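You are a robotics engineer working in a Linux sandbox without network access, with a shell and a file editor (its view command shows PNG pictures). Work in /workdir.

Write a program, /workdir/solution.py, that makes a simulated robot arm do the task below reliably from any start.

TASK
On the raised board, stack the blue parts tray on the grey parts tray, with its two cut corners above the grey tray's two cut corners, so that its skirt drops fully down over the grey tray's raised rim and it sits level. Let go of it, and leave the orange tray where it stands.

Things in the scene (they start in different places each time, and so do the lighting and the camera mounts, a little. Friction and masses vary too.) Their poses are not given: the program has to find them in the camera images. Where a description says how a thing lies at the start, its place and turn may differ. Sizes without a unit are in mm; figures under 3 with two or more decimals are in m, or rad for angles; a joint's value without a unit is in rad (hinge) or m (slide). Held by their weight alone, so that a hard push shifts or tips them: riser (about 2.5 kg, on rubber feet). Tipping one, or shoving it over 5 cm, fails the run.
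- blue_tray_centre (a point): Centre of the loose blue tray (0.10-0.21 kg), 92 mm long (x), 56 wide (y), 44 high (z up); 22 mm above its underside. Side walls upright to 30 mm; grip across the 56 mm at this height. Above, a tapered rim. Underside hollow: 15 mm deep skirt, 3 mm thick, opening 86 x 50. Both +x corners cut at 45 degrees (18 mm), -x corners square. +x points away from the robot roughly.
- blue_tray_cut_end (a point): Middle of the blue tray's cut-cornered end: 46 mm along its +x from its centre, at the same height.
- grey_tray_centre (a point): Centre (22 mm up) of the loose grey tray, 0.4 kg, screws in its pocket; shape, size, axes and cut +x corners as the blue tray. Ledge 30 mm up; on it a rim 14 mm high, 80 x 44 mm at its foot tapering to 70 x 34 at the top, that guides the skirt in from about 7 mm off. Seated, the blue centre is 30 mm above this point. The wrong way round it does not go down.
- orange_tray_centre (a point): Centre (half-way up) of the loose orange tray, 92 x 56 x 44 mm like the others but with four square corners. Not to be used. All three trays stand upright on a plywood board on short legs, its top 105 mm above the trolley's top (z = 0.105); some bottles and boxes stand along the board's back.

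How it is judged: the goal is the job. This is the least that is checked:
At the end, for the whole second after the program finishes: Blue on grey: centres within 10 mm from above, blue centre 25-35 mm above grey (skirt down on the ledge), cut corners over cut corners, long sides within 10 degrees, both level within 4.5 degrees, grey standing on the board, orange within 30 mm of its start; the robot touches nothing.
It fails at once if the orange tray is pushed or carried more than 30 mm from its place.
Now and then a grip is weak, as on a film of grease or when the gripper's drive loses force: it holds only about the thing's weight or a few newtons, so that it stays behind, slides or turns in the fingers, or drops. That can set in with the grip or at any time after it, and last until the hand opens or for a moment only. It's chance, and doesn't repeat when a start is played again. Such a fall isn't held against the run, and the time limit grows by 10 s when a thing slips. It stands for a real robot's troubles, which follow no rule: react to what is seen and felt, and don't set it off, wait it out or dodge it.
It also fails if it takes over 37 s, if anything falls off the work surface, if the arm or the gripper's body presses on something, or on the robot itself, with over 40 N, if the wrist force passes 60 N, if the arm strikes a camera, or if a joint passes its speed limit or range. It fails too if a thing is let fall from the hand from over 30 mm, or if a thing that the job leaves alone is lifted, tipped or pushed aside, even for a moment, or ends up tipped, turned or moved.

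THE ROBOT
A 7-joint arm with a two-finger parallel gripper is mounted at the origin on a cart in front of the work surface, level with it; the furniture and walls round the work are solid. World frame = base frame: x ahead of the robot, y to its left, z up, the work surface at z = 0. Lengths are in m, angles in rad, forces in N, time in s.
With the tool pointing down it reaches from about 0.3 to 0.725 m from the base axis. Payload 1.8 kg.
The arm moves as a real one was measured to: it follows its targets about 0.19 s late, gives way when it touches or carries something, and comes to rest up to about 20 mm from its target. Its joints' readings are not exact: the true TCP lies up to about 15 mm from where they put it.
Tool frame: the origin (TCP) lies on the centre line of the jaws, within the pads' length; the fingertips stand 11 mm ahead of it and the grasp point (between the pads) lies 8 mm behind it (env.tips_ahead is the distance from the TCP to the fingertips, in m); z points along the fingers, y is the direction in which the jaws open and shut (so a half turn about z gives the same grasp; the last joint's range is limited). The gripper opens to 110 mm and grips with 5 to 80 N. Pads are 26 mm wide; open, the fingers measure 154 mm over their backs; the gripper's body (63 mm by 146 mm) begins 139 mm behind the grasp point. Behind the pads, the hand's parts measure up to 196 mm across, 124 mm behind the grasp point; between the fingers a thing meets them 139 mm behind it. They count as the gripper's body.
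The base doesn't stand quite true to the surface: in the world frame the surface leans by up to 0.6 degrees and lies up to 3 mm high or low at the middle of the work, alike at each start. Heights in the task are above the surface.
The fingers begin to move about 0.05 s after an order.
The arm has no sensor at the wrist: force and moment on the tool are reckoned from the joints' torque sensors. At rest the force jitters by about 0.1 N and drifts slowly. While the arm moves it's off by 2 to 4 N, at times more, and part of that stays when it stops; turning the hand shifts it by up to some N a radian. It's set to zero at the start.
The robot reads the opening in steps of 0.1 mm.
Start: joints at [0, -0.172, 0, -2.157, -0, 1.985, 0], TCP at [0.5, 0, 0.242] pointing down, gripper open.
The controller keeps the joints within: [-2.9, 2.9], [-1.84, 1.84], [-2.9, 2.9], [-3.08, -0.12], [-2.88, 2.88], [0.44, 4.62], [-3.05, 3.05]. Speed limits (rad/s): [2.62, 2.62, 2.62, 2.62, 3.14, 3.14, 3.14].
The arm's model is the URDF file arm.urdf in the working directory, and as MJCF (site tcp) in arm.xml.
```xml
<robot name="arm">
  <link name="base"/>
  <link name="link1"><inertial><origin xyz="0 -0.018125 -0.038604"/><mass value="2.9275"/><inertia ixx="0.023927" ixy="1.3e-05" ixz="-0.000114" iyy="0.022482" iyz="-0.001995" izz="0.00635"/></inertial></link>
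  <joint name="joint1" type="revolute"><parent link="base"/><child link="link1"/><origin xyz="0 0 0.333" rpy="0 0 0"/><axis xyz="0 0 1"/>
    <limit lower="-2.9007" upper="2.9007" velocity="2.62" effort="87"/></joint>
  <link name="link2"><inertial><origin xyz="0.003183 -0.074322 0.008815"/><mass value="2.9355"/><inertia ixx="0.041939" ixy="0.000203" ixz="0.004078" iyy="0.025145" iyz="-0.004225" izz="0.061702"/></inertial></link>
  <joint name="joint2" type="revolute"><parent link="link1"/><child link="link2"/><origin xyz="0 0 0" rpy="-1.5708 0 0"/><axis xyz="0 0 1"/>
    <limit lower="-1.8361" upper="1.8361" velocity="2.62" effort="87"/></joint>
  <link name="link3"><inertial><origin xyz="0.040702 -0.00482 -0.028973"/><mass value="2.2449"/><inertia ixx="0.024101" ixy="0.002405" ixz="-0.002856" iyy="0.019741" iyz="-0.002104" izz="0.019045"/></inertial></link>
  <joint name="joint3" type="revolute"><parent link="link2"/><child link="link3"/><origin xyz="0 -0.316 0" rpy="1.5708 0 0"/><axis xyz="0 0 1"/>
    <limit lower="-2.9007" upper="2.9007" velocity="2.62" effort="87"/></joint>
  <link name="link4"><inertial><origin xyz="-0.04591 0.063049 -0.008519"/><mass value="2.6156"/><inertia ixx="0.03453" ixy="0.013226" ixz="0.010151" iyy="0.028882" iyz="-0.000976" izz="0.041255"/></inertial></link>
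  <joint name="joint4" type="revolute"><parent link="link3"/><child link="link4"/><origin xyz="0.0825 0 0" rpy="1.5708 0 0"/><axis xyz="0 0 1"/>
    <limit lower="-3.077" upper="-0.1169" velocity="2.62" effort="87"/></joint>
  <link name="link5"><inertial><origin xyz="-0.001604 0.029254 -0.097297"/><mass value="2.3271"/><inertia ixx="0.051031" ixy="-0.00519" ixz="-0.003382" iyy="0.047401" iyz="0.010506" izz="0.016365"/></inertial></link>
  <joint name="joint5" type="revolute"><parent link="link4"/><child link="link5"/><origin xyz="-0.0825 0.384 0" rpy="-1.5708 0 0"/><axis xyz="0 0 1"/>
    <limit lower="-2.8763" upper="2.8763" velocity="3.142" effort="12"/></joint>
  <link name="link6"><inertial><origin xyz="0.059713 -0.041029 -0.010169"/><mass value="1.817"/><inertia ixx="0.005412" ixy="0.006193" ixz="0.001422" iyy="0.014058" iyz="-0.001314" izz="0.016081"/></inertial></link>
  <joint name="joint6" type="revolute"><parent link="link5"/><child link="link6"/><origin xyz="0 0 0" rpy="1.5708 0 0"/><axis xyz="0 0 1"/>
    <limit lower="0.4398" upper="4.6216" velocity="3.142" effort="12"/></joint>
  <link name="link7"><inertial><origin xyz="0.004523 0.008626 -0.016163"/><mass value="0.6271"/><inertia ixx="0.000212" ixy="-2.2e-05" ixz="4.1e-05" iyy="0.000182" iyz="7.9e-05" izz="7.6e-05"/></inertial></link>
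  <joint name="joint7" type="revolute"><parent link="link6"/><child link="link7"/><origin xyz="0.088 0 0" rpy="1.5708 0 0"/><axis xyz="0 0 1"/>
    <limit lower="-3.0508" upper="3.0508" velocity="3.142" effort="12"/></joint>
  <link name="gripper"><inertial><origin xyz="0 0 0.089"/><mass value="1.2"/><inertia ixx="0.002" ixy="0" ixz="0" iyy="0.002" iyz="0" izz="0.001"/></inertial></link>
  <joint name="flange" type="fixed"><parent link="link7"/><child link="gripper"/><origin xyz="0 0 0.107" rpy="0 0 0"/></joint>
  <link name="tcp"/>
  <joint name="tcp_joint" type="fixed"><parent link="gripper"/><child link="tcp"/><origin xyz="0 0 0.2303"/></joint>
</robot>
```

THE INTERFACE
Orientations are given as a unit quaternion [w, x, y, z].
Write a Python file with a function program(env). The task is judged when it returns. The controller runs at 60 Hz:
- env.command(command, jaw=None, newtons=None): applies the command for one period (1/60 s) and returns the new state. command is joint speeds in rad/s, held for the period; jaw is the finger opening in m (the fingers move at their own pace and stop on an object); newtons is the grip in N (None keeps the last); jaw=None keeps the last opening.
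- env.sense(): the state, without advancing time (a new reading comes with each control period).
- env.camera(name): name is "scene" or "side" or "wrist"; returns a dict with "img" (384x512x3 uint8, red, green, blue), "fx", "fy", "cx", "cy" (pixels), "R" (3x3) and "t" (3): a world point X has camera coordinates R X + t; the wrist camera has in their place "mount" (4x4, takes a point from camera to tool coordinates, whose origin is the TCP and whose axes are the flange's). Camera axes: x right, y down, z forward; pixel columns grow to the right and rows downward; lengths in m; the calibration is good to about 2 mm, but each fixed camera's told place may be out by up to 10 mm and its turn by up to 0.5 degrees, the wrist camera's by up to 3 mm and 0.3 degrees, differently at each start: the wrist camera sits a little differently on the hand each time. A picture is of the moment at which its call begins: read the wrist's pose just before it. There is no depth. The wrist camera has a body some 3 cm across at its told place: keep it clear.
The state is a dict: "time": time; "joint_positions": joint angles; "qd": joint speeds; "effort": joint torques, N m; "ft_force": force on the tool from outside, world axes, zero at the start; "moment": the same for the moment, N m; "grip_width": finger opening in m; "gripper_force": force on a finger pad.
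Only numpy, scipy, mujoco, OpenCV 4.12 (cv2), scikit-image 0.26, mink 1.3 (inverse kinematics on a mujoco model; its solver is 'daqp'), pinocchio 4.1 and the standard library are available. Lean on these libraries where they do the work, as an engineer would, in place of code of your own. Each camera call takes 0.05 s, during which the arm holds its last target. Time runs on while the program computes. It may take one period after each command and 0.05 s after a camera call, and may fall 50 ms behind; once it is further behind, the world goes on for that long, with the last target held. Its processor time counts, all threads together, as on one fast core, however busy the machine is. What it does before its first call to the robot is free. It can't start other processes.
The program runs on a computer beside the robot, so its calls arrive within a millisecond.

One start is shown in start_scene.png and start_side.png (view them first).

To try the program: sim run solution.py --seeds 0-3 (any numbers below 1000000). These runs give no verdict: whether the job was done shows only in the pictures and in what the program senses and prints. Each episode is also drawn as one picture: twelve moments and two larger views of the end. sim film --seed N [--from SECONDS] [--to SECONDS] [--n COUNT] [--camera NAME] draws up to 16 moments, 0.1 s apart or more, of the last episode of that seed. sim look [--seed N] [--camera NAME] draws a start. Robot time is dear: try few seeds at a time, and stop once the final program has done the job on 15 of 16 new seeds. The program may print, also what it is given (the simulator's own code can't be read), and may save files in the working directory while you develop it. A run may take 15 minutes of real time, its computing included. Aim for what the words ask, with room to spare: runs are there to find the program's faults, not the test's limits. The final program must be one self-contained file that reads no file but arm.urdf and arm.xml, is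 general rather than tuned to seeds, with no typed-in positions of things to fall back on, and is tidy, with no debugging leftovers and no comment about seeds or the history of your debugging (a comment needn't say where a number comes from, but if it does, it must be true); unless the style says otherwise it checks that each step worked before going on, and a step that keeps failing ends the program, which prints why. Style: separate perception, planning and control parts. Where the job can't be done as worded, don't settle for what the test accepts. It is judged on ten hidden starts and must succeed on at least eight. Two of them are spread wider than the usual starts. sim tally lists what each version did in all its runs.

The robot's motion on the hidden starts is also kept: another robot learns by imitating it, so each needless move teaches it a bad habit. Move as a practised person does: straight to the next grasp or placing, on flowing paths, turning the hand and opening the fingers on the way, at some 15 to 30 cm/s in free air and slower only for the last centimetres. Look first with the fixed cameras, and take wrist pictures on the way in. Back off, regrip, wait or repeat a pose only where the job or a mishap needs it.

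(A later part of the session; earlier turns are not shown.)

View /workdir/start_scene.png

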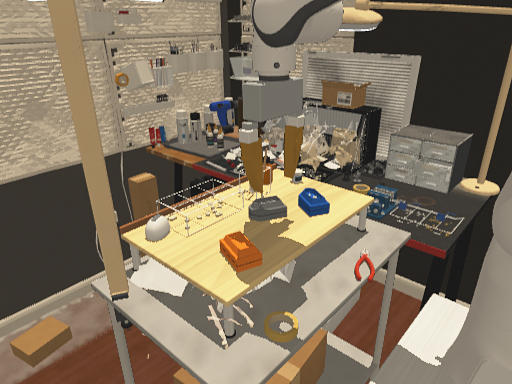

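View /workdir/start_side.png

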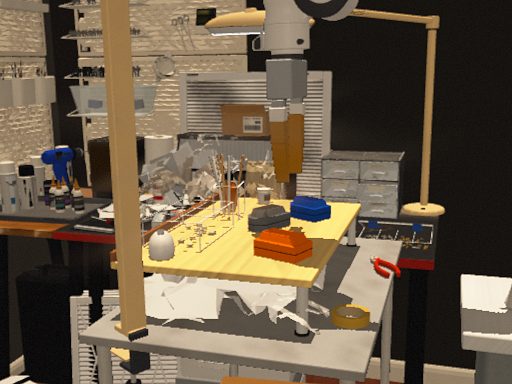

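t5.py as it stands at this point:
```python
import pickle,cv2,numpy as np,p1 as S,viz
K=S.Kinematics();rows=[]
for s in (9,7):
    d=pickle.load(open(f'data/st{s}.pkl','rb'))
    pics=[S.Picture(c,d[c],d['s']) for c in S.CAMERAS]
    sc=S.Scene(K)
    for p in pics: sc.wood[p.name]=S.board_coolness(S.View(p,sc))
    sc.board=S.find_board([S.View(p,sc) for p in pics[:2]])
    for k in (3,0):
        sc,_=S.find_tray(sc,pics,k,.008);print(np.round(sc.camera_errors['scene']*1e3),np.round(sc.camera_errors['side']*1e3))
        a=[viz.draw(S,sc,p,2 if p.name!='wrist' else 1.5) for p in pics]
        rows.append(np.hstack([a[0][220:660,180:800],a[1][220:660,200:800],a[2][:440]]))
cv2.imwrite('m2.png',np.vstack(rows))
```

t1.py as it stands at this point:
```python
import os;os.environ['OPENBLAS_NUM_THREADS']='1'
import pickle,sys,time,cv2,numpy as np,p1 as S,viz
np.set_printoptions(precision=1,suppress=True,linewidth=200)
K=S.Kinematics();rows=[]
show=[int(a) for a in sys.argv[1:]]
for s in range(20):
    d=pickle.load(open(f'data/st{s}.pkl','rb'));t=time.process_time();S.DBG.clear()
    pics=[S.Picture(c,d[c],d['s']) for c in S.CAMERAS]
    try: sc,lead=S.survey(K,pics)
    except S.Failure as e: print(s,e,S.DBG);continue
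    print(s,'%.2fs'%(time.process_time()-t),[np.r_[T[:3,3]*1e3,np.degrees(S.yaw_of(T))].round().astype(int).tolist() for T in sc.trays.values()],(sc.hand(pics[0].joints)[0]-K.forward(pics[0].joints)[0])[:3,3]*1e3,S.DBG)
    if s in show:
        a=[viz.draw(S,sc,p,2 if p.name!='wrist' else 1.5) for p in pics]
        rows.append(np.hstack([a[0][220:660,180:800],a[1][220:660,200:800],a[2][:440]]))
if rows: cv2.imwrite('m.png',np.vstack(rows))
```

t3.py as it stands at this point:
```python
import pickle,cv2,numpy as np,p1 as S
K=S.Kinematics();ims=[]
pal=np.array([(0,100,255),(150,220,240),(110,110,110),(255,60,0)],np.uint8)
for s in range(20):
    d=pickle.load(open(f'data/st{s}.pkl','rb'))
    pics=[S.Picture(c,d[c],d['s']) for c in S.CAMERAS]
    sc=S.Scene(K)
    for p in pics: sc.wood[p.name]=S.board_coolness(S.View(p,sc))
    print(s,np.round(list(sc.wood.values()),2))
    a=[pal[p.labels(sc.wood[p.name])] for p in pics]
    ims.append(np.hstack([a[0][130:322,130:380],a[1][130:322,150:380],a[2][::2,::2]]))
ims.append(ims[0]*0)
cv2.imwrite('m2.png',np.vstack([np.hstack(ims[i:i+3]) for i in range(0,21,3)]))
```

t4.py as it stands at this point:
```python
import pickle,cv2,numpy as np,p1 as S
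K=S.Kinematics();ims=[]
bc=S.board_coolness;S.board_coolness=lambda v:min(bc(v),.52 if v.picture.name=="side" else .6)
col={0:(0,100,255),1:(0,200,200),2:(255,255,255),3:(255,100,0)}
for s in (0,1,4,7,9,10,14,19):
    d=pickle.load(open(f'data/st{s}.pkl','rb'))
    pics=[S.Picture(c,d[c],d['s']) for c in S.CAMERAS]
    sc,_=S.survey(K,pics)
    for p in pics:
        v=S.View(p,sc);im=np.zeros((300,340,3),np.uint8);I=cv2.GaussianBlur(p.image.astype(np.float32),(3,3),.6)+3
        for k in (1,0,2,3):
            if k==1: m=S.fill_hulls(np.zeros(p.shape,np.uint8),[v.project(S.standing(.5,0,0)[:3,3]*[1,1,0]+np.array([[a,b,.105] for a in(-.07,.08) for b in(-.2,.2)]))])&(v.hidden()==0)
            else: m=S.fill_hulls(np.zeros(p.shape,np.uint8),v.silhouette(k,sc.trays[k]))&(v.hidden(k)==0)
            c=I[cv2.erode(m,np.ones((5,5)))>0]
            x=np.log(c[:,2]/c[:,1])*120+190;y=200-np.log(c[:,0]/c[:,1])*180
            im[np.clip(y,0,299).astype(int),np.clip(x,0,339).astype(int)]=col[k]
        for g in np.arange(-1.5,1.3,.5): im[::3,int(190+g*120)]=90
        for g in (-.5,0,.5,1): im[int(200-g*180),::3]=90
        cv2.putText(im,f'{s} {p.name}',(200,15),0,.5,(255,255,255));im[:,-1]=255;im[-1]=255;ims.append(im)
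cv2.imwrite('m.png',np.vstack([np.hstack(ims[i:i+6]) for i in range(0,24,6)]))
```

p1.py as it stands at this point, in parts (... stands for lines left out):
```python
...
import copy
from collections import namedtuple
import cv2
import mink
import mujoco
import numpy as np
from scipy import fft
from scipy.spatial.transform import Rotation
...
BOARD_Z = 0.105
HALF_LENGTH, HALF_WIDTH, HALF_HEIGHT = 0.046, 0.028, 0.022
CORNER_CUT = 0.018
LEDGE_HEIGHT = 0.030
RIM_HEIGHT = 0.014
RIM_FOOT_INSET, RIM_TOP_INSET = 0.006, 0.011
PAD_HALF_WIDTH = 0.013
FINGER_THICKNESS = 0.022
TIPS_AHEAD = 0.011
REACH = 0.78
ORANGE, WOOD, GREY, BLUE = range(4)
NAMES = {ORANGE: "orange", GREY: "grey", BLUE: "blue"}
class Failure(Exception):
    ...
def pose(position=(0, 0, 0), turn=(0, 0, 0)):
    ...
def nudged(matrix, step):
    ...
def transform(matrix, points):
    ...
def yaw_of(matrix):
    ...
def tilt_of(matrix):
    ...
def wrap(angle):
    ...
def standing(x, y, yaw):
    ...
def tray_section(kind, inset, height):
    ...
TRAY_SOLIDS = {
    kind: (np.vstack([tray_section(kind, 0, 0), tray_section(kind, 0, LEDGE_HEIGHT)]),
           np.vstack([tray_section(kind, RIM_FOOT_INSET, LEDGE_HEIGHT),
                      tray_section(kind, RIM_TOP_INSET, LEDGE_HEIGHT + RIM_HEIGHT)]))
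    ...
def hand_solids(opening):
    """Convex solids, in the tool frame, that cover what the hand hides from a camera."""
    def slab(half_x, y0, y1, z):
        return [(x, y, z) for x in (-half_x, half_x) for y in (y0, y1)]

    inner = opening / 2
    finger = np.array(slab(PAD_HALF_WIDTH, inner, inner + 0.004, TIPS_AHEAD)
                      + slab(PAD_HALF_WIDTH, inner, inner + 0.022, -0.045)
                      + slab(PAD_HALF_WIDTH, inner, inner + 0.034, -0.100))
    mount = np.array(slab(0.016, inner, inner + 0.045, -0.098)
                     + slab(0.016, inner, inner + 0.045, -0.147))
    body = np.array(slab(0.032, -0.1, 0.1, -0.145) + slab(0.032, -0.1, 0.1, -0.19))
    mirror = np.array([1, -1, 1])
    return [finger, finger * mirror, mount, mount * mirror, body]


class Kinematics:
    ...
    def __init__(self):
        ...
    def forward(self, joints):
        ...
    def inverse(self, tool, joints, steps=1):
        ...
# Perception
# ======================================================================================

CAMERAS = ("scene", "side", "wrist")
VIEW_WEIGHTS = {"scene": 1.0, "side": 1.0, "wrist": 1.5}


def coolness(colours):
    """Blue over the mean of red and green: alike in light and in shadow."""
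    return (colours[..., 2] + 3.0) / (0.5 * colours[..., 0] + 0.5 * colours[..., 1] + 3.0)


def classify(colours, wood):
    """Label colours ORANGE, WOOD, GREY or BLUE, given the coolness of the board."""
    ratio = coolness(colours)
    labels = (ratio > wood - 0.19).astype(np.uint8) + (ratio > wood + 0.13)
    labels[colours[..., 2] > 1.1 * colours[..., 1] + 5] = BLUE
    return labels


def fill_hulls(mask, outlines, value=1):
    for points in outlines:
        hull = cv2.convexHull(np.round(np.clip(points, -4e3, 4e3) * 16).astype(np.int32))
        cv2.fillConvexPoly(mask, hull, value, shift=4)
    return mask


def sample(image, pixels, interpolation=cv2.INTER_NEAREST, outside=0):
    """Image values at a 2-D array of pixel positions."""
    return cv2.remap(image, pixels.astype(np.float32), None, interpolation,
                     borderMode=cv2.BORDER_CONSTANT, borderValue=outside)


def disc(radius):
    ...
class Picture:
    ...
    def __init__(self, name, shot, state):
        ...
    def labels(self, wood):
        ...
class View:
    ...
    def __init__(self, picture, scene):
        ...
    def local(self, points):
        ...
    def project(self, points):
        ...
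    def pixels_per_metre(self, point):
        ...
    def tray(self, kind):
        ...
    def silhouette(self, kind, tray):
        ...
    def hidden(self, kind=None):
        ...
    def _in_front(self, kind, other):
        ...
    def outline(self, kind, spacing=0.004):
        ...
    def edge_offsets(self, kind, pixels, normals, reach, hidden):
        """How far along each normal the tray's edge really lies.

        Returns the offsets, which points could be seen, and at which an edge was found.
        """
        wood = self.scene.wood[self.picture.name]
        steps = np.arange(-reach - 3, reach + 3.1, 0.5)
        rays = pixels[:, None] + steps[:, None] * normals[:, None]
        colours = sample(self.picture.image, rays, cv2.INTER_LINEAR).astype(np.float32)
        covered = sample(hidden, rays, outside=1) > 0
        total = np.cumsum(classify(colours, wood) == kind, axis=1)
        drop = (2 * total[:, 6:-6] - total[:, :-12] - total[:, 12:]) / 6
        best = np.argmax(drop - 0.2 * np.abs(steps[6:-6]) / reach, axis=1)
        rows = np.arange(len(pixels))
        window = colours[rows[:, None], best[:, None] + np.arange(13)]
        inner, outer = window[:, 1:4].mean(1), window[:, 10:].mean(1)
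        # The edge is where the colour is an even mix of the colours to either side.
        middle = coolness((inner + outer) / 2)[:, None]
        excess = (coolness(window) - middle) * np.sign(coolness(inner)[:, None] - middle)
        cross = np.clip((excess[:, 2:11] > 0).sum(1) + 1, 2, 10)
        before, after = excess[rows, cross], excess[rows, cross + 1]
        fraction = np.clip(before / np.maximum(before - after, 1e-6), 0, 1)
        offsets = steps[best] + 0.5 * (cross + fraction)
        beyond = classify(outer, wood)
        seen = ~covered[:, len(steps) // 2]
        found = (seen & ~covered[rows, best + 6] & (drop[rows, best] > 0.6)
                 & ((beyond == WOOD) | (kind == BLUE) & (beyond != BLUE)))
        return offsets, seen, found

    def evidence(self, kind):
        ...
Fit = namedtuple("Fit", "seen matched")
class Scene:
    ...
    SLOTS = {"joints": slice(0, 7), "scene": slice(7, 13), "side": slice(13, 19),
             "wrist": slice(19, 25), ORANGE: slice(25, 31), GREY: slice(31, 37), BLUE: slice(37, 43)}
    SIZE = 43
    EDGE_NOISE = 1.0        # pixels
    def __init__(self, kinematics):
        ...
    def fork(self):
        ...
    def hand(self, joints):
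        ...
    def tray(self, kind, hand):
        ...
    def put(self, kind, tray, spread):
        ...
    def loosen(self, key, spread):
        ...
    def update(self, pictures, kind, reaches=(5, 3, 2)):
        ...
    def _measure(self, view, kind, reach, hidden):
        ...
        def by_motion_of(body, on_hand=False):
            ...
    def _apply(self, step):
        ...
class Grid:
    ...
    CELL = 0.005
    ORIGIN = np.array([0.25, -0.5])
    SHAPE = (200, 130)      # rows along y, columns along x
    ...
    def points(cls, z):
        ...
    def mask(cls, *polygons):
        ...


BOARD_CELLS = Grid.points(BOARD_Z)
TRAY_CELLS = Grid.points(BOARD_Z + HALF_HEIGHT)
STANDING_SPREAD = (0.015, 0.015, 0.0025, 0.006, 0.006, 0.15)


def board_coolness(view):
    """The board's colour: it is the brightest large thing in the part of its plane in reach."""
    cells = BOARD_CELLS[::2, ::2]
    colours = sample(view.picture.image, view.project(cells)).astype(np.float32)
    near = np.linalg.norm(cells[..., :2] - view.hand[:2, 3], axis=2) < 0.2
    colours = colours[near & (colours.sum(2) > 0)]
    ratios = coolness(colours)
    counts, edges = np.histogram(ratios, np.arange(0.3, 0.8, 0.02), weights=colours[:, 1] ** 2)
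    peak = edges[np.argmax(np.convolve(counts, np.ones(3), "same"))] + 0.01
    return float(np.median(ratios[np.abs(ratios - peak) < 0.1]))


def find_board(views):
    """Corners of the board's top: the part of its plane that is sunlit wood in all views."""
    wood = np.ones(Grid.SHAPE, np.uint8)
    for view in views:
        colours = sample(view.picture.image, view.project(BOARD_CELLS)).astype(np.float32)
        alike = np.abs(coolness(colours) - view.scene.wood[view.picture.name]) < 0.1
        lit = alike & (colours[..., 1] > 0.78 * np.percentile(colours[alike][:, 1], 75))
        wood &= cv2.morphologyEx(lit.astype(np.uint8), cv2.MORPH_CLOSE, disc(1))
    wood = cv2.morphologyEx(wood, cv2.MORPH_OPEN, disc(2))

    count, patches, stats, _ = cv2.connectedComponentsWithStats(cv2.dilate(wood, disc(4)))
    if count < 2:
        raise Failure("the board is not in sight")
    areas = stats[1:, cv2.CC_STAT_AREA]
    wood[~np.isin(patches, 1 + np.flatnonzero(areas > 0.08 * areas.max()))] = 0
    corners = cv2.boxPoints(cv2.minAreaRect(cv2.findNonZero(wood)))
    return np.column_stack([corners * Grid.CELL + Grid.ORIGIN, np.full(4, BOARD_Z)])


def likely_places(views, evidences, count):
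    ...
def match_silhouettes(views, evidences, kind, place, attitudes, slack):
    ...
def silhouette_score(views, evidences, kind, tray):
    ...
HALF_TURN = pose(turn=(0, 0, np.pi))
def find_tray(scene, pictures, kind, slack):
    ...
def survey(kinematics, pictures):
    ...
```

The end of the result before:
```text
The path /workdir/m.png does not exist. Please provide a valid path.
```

```bash
cd /workdir; sed -i 's/^    sc,_=S.survey(K,pics)/    try: sc,_=S.survey(K,pics)\n    except S.Failure: print(s,S.DBG[-3:]);ims+=[np.zeros((300,340,3),np.uint8)]*3;continue/' t4.py; python t4.py; python t5.py
```

View /workdir/m.png

```text
7 [('blue', [(16363, (191, 191)), (14520, (186, 134))]), ('orange', [(12326, (184, 174))]), ('grey', [(71, (142, 121)), (-666, (140, 67))])]
[ 4.  1.  3. -1. -2.  2.] [-1. -1.  9. -7. -2. -1.]
[ 4.  3.  4. -2. -3.  1.] [-0. -1.  9. -7. -2. -2.]
[ 6.  0.  6. -2. -4.  2.] [-0.  1.  1. -1. -1. -0.]
[ 5.  3.  6. -3. -4.  2.] [ 1.  3.  2. -0. -1. -2.]
```

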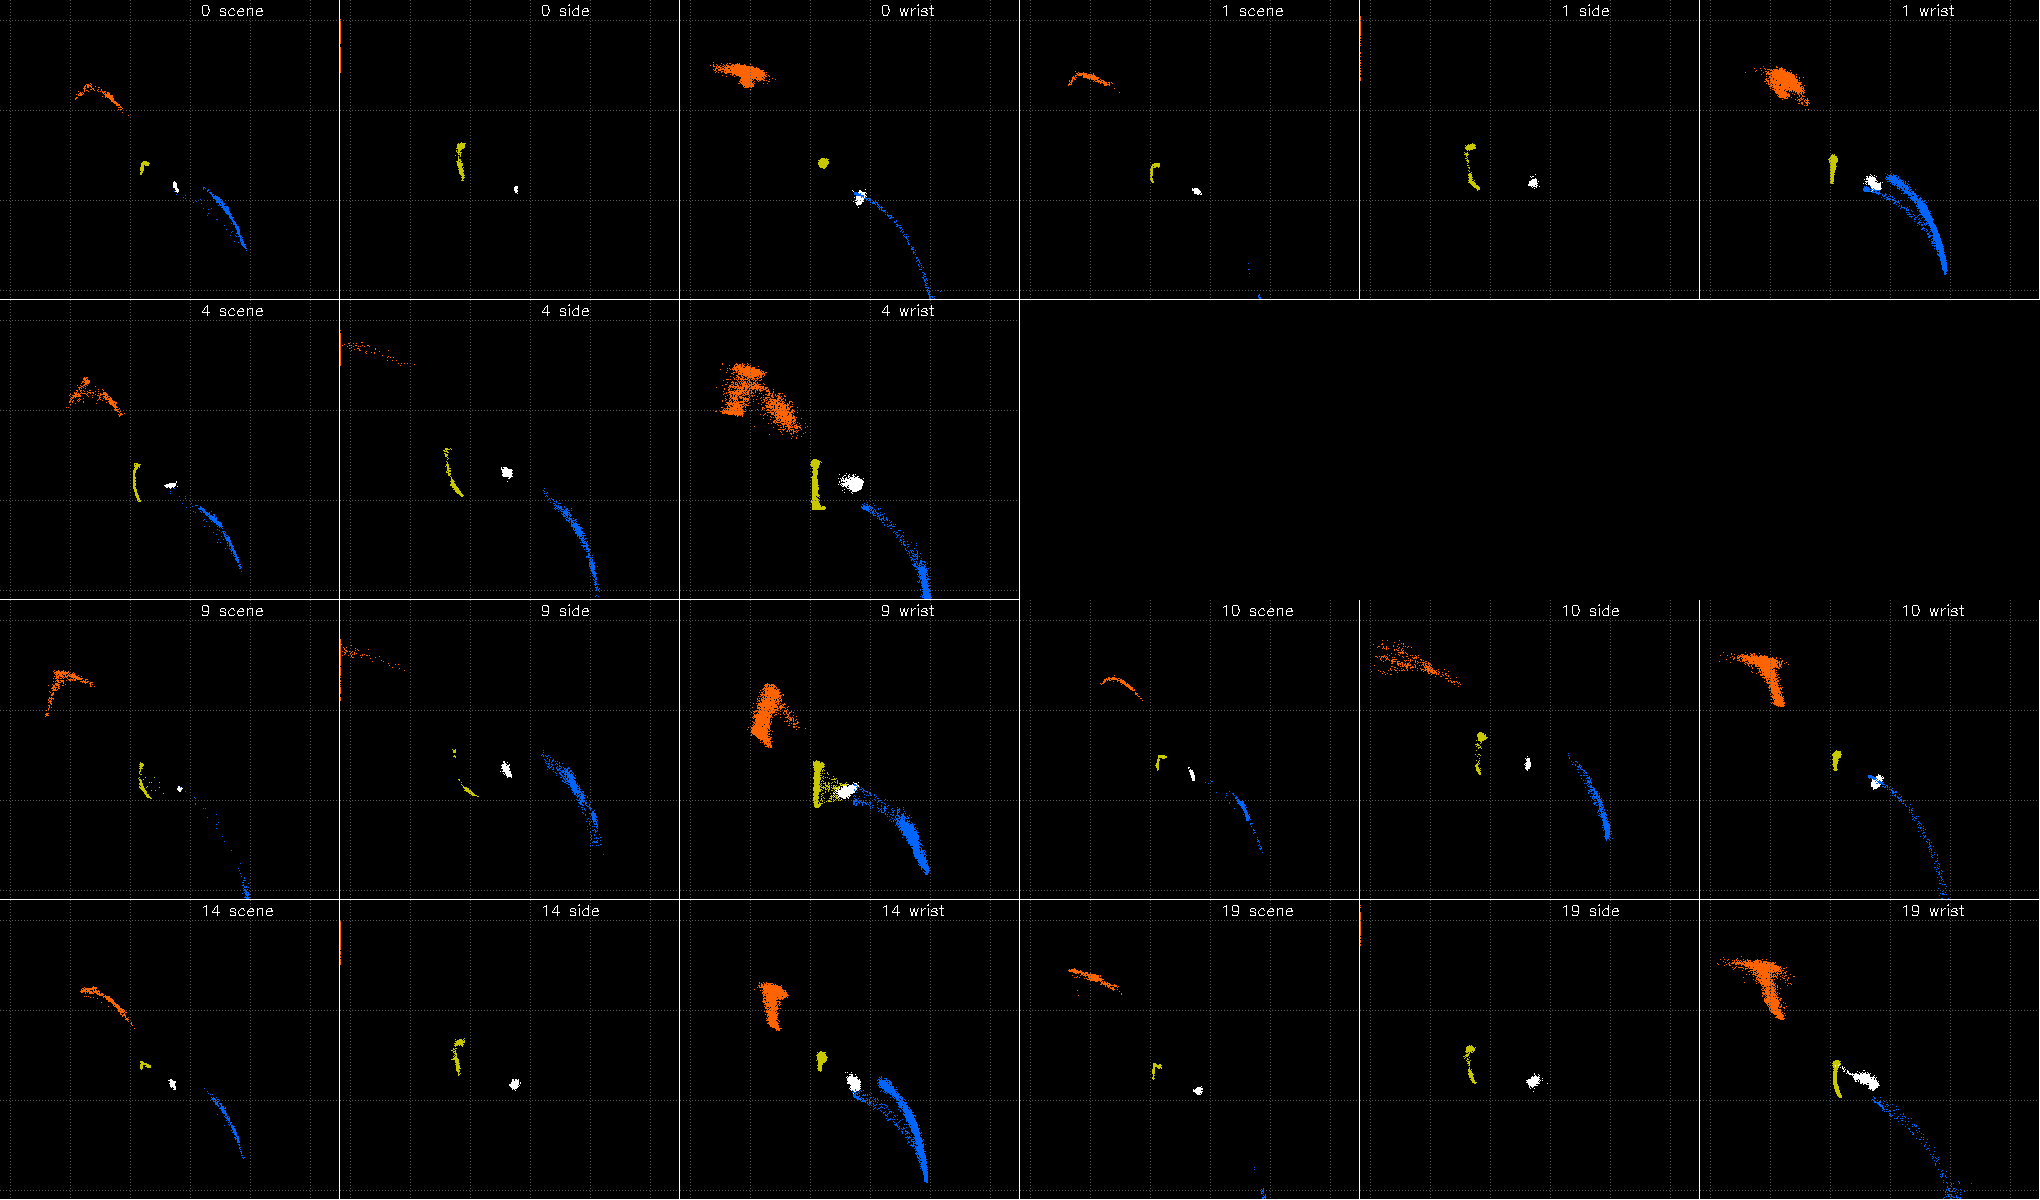

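```bash
cd /workdir; python - <<'E'
s=open('p1.py').read()
a=s.index('def coolness');b=s.index('def fill_hulls')
s=s[:a]+'''def coolness(colours):
    """Blue over green: alike in light and in shadow."""
    return (colours[..., 2] + 3.0) / (colours[..., 1] + 3.0)


def chromaticity(colours):
    return (colours + 3.0) / (colours.sum(-1, keepdims=True) + 9.0)


def classify(colours, wood):
    """Label colours ORANGE, WOOD, GREY or BLUE, given the coolness of the board."""
    red, green, blue = colours[..., 0], colours[..., 1], colours[..., 2]
    ratio = coolness(colours)
    labels = np.full(ratio.shape, WOOD, np.uint8)
    labels[(ratio > 1.17 * wood) & ((green < 248) | (blue > 215))] = GREY
    labels[blue > 1.03 * green + 3] = BLUE
    labels[(red > 1.5 * green + 2) | (ratio < 0.72 * wood)] = ORANGE
    return labels


'''+s[b:]
s=s.replace('''        middle = coolness((inner + outer) / 2)[:, None]
        excess = (coolness(window) - middle) * np.sign(coolness(inner)[:, None] - middle)
''','''        excess = np.einsum("nkc,nc->nk", chromaticity(window) - chromaticity((inner + outer) / 2)[:, None],
                           chromaticity(inner) - chromaticity(outer))
''').replace("np.maximum(before - after, 1e-6)","np.maximum(before - after, 1e-9)")
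a=s.index('def board_coolness');b=s.index('def find_board')
s=s[:a]+'''def board_coolness(view):
    """The board's colour: the commonest bright one under the hand, overexposure aside."""
    near = np.linalg.norm(BOARD_CELLS[..., :2] - view.hand[:2, 3], axis=2) < 0.2
    colours = sample(view.picture.image, view.project(BOARD_CELLS))[near].astype(np.float32)
    ratios, green = coolness(colours), colours[:, 1]
    weights = green ** 2 * np.where(green < 245, 1.0, 0.01)
    counts, edges = np.histogram(ratios, np.arange(0.45, 0.76, 0.01), weights=weights)
    return edges[np.argmax(np.convolve(counts, [1, 2, 3, 2, 1], "same"))] + 0.005


'''+s[b:]
s=s.replace('''        alike = np.abs(coolness(colours) - view.scene.wood[view.picture.name]) < 0.1
''','''        alike = (classify(colours, view.scene.wood[view.picture.name]) == WOOD) & (colours[..., 1] > 0)
''').replace("sunlit","well-lit")
s=s.replace('''slab(PAD_HALF_WIDTH, inner, inner + 0.022, -0.045)
                      + slab(PAD_HALF_WIDTH, inner, inner + 0.034, -0.100))''','''slab(PAD_HALF_WIDTH, inner, inner + 0.028, -0.055)
                      + slab(PAD_HALF_WIDTH, inner, inner + 0.036, -0.115))''').replace("0.045, -0.098","0.045, -0.112")
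open('p1.py','w').write(s)
E
python t1.py 5 7 9 17 19; python t3.py
```

View /workdir/m.png

View /workdir/m2.png

```text
0 0.36s [[520, 142, 126, 18], [557, -87, 127, 155], [606, -231, 127, 72]] [-2.9  2.2 -3.5] [('blue', [(17787, (200, 200)), (15486, (197, 139))]), ('orange', [(17356, (192, 169))]), ('grey', [(8546, (103, 76)), (6998, (105, 44))])]
1 0.31s [[556, -165, 127, 20], [472, -15, 127, 1], [556, 180, 125, 34]] [-1.1  1.9 -1.7] [('blue', [(16433, (197, 164)), (14577, (200, 130))]), ('orange', [(15851, (208, 196))]), ('grey', [(17259, (202, 193)), (14699, (205, 123))])]
2 0.51s [[456, 77, 126, -53], [470, -260, 126, 167], [538, -155, 127, -110]] [-1.   6.3 -1.6] [('blue', [(12190, (149, 149)), (10494, (147, 103))]), ('orange', [(15354, (160, 101))]), ('grey', [(14780, (182, 149)), (13105, (179, 85))])]
3 0.50s [[488, -193, 128, -43], [464, -52, 127, 1], [538, 58, 126, -42]] [-2.4  3.7 -3.1] [('blue', [(13854, (149, 121)), (12875, (152, 87))]), ('orange', [(16078, (210, 186))]), ('grey', [(15150, (183, 180)), (12503, (179, 108))])]
4 0.45s [[538, 83, 126, -8], [521, -246, 127, 169], [478, -51, 126, -76]] [-1.   3.6 -0.3] [('blue', [(15994, (195, 195)), (13452, (181, 122))]), ('orange', [(13655, (181, 115))]), ('grey', [(12242, (158, 146)), (10595, (159, 96))])]
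5 0.48s [[469, -72, 127, -23], [493, 210, 125, 172], [467, -271, 128, 167]] [-0.8  5.4 -0.1] [('blue', [(15624, (177, 177)), (13288, (174, 111))]), ('orange', [(17535, (214, 183))]), ('grey', [(6576, (126, 74)), (6568, (140, 48))])]
6 0.55s [[479, 63, 127, -5], [542, 157, 127, 13], [496, -163, 128, 58]] [-1.4  4.6 -2.1] [('blue', [(15551, (177, 171)), (13274, (178, 114))]), ('orange', [(17663, (215, 203))]), ('grey', [(14772, (159, 138)), (12935, (166, 90))])]
7 0.48s [[532, 91, 126, 8], [533, -43, 127, -2], [480, -139, 128, -6]] [-1.3  2.5 -1.8] [('blue', [(16925, (191, 191)), (15002, (185, 134))]), ('orange', [(14707, (184, 176))]), ('grey', [(9769, (141, 123)), (8836, (140, 82))])]
8 0.46s [[456, -178, 129, 12], [532, 150, 126, 164], [607, -117, 127, -37]] [-1.6  2.4 -2.3] [('blue', [(13331, (157, 157)), (11417, (161, 122))]), ('orange', [(16959, (202, 200))]), ('grey', [(15176, (178, 167)), (13154, (179, 99))])]
9 0.58s [[484, 59, 126, 3], [544, -62, 125, 171], [469, -280, 127, -120]] [-0.2  5.1  0.3] [('blue', [(15022, (179, 173)), (12986, (179, 126))]), ('orange', [(13268, (163, 124))]), ('grey', [(6511, (159, 101)), (5681, (147, 48))])]
10 0.51s [[468, 44, 126, 32], [551, -50, 126, 171], [494, -180, 127, 67]] [-1.9  4.2 -1.6] [('blue', [(16932, (185, 185)), (15158, (189, 138))]), ('orange', [(15506, (165, 154))]), ('grey', [(13578, (164, 142)), (12096, (165, 75))])]
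11 0.44s [[480, -126, 127, -31], [497, 164, 126, 167], [461, 57, 127, 57]] [-0.   5.3  0.4] [('blue', [(13451, (153, 137)), (11607, (156, 87))]), ('orange', [(18827, (195, 181))]), ('grey', [(12590, (163, 148)), (10785, (158, 82))])]
12 0.43s [[517, 89, 126, -23], [491, -35, 127, 2], [520, -243, 128, -121]] [-1.9  3.8 -2.5] [('blue', [(15871, (169, 169)), (13897, (178, 121))]), ('orange', [(14880, (186, 169))]), ('grey', [(10652, (148, 101)), (8938, (148, 68))])]
13 0.49s [[472, 58, 127, -36], [538, -59, 127, 18], [583, -218, 127, 71]] [-4.3  4.2 -4.2] [('blue', [(14151, (165, 164)), (12526, (165, 101))]), ('orange', [(14959, (170, 150))]), ('grey', [(10208, (117, 93)), (9405, (123, 66))])]
14 0.52s [[550, -176, 128, 22], [507, -16, 127, 155], [522, 95, 126, -161]] [-0.8  5.  -2. ] [('blue', [(16370, (198, 172)), (14570, (201, 123))]), ('orange', [(12610, (197, 156))]), ('grey', [(14342, (191, 172)), (12270, (185, 108))])]
15 0.51s [[501, -212, 128, 2], [539, 121, 126, 2], [532, 6, 127, -91]] [-2.6  2.  -3.7] [('blue', [(19084, (191, 191)), (16876, (196, 141))]), ('orange', [(17272, (211, 190))]), ('grey', [(12397, (149, 149)), (10615, (148, 90))])]
16 0.43s [[508, 13, 126, 12], [533, -71, 126, 15], [460, -185, 128, -96]] [-1.2  4.  -2.8] [('blue', [(16533, (195, 195)), (14217, (193, 134))]), ('orange', [(10728, (141, 128))]), ('grey', [(8376, (144, 109)), (7172, (138, 70))])]
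17 0.43s [[648, -217, 128, 34], [457, 109, 127, 2], [473, -22, 127, -49]] [-3.   3.8 -3.9] [('blue', [(11254, (138, 97)), (10391, (143, 81))]), ('orange', [(13249, (167, 145))]), ('grey', [(12107, (153, 150)), (10493, (150, 95))])]
18 0.39s [[476, -160, 127, 5], [518, 159, 126, 13], [524, 51, 126, -151]] [-2.1  3.5 -3. ] [('blue', [(15165, (164, 164)), (13037, (168, 125))]), ('orange', [(18483, (214, 188))]), ('grey', [(14331, (156, 155)), (12148, (157, 100))])]
19 0.34s [[550, -234, 127, 19], [461, -25, 126, -2], [469, 106, 126, 115]] [-1.5  6.  -1.4] [('blue', [(15872, (170, 154)), (14637, (168, 121))]), ('orange', [(15079, (208, 174))]), ('grey', [(9088, (153, 133)), (7600, (153, 83))])]
0 [0.67 0.57 0.67]
1 [0.62 0.52 0.63]
2 [0.66 0.56 0.65]
3 [0.66 0.56 0.66]
4 [0.64 0.54 0.64]
5 [0.66 0.58 0.65]
6 [0.69 0.6  0.68]
7 [0.69 0.64 0.67]
8 [0.65 0.55 0.65]
9 [0.69 0.6  0.65]
10 [0.65 0.55 0.64]
11 [0.66 0.55 0.66]
12 [0.66 0.6  0.66]
13 [0.7  0.63 0.69]
14 [0.67 0.55 0.67]
15 [0.66 0.54 0.66]
16 [0.66 0.57 0.65]
17 [0.65 0.5  0.64]
18 [0.65 0.56 0.65]
19 [0.63 0.52 0.65]
```

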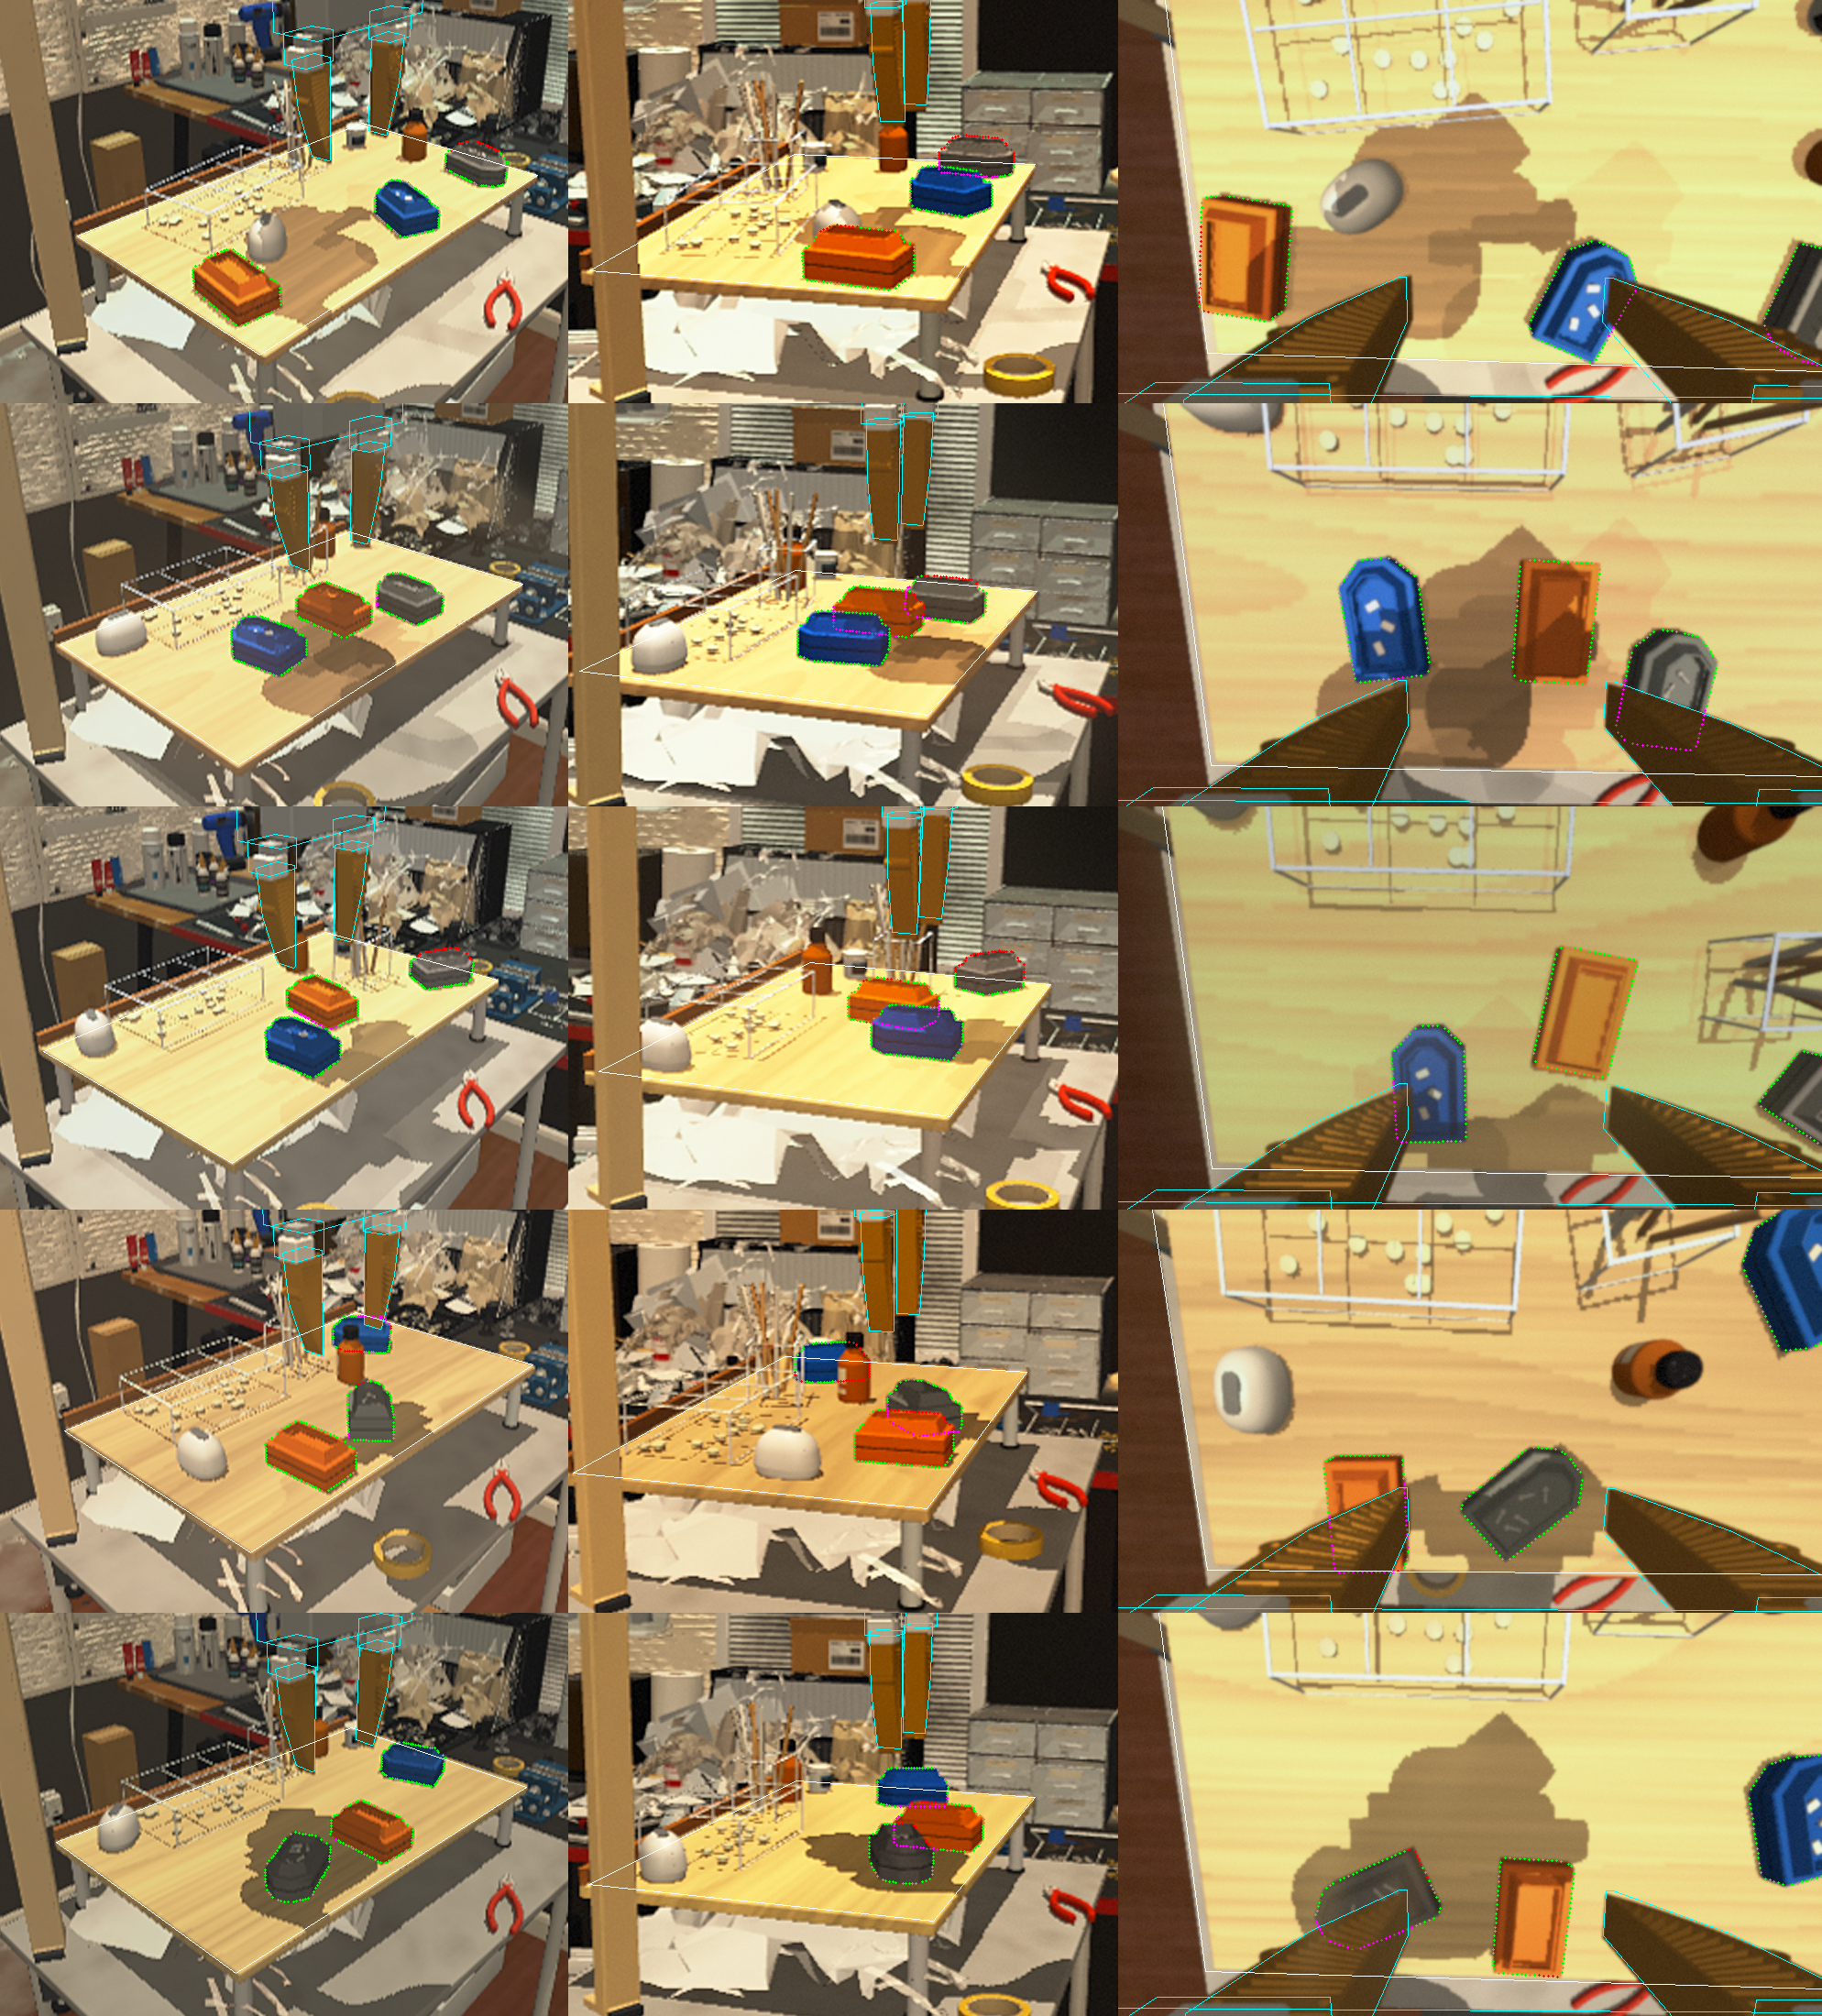

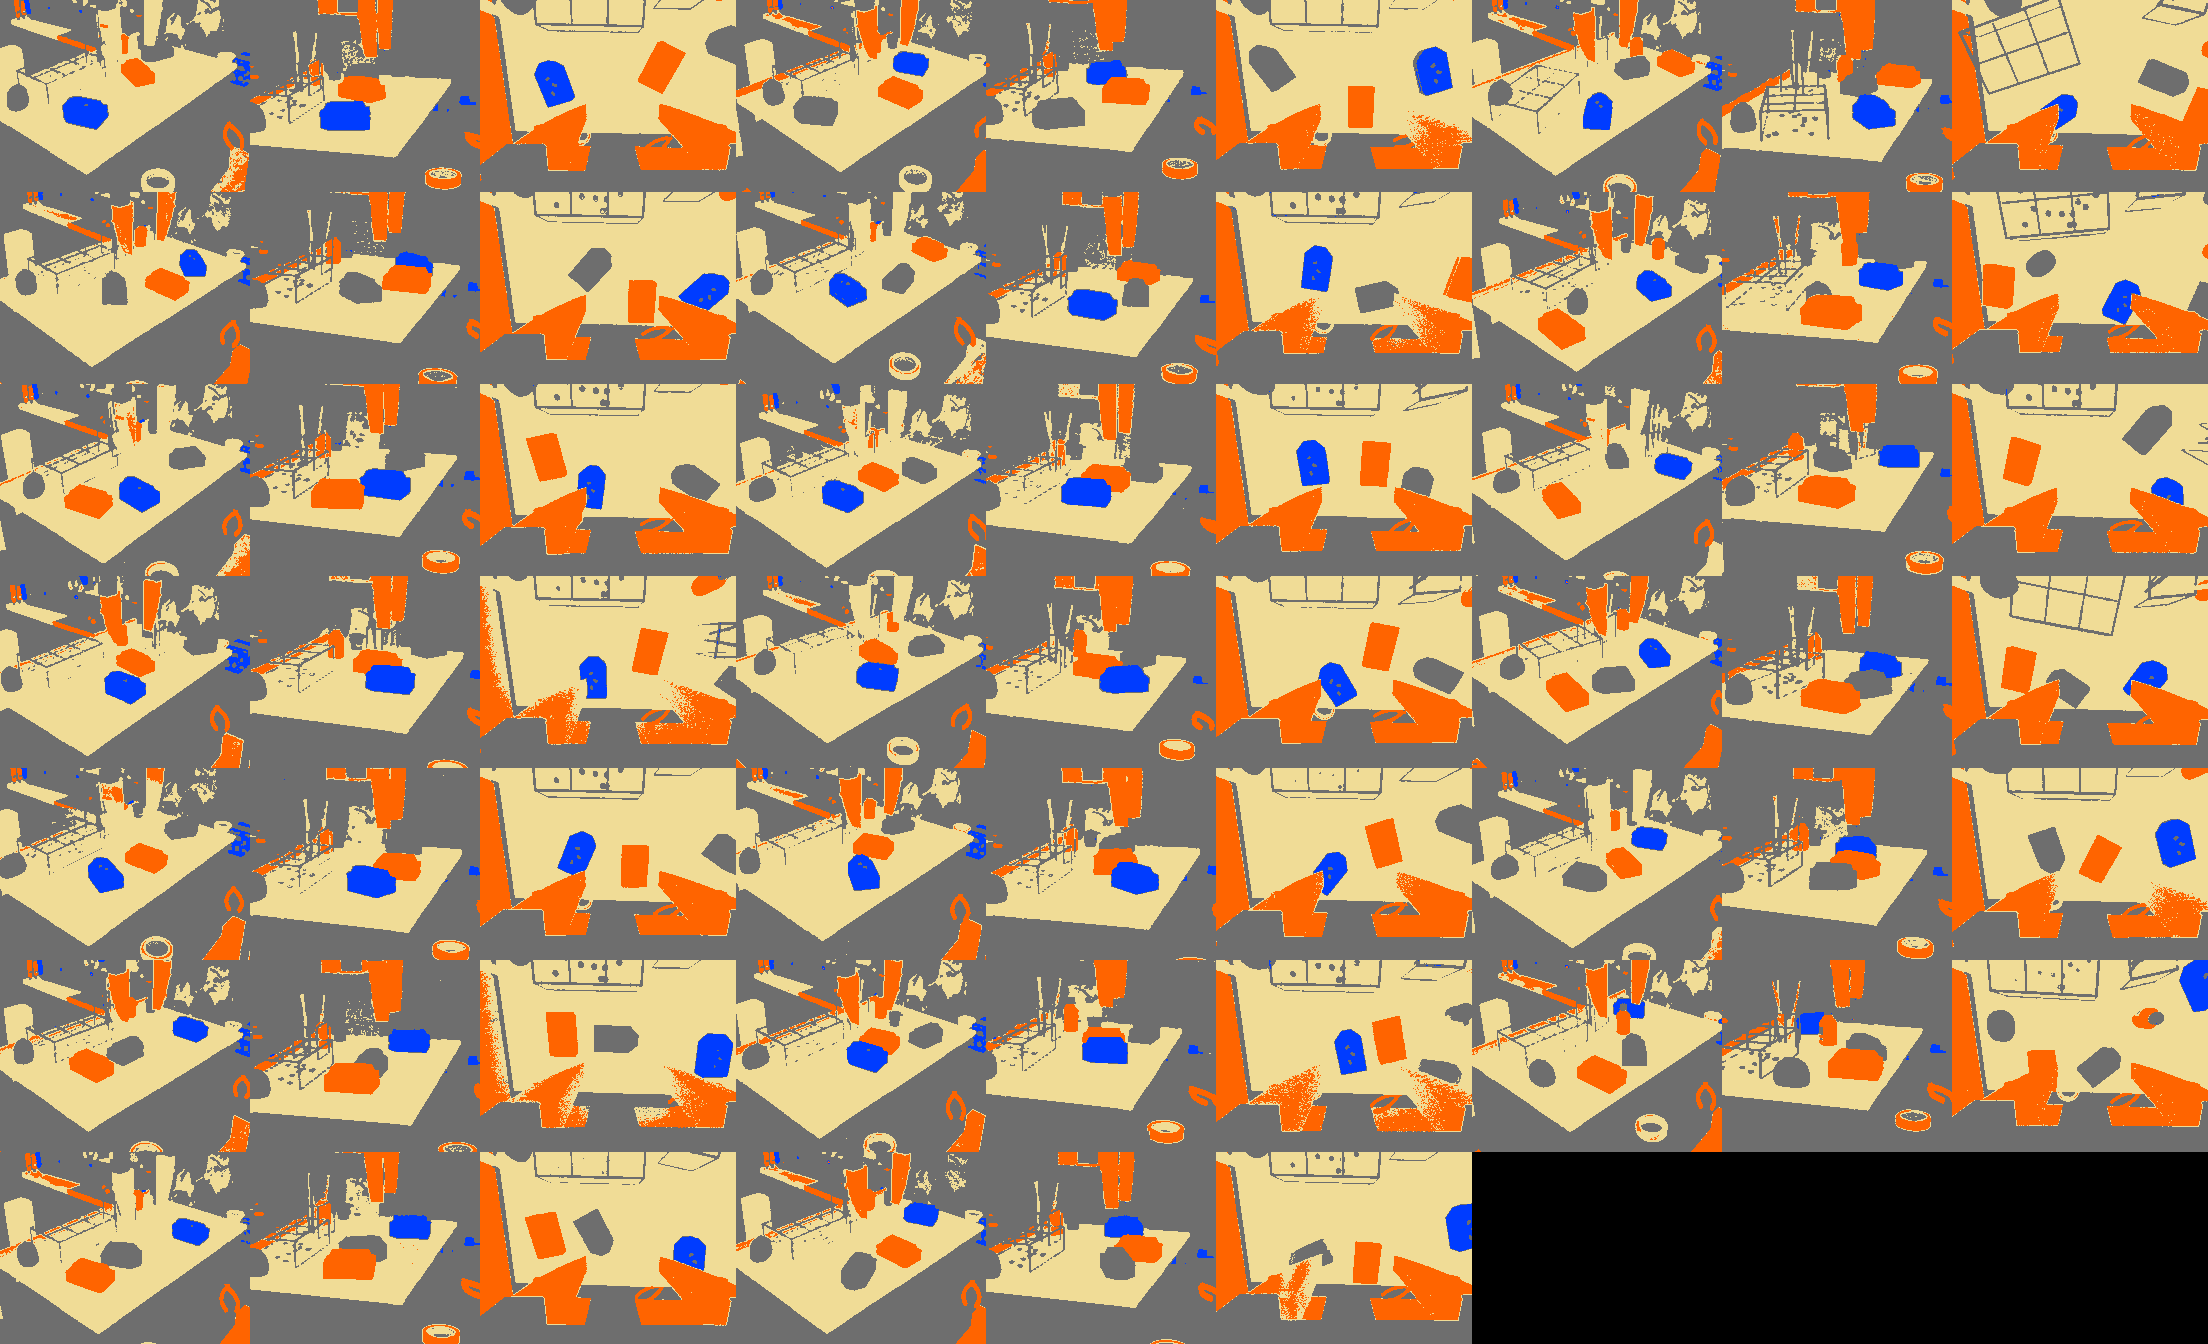

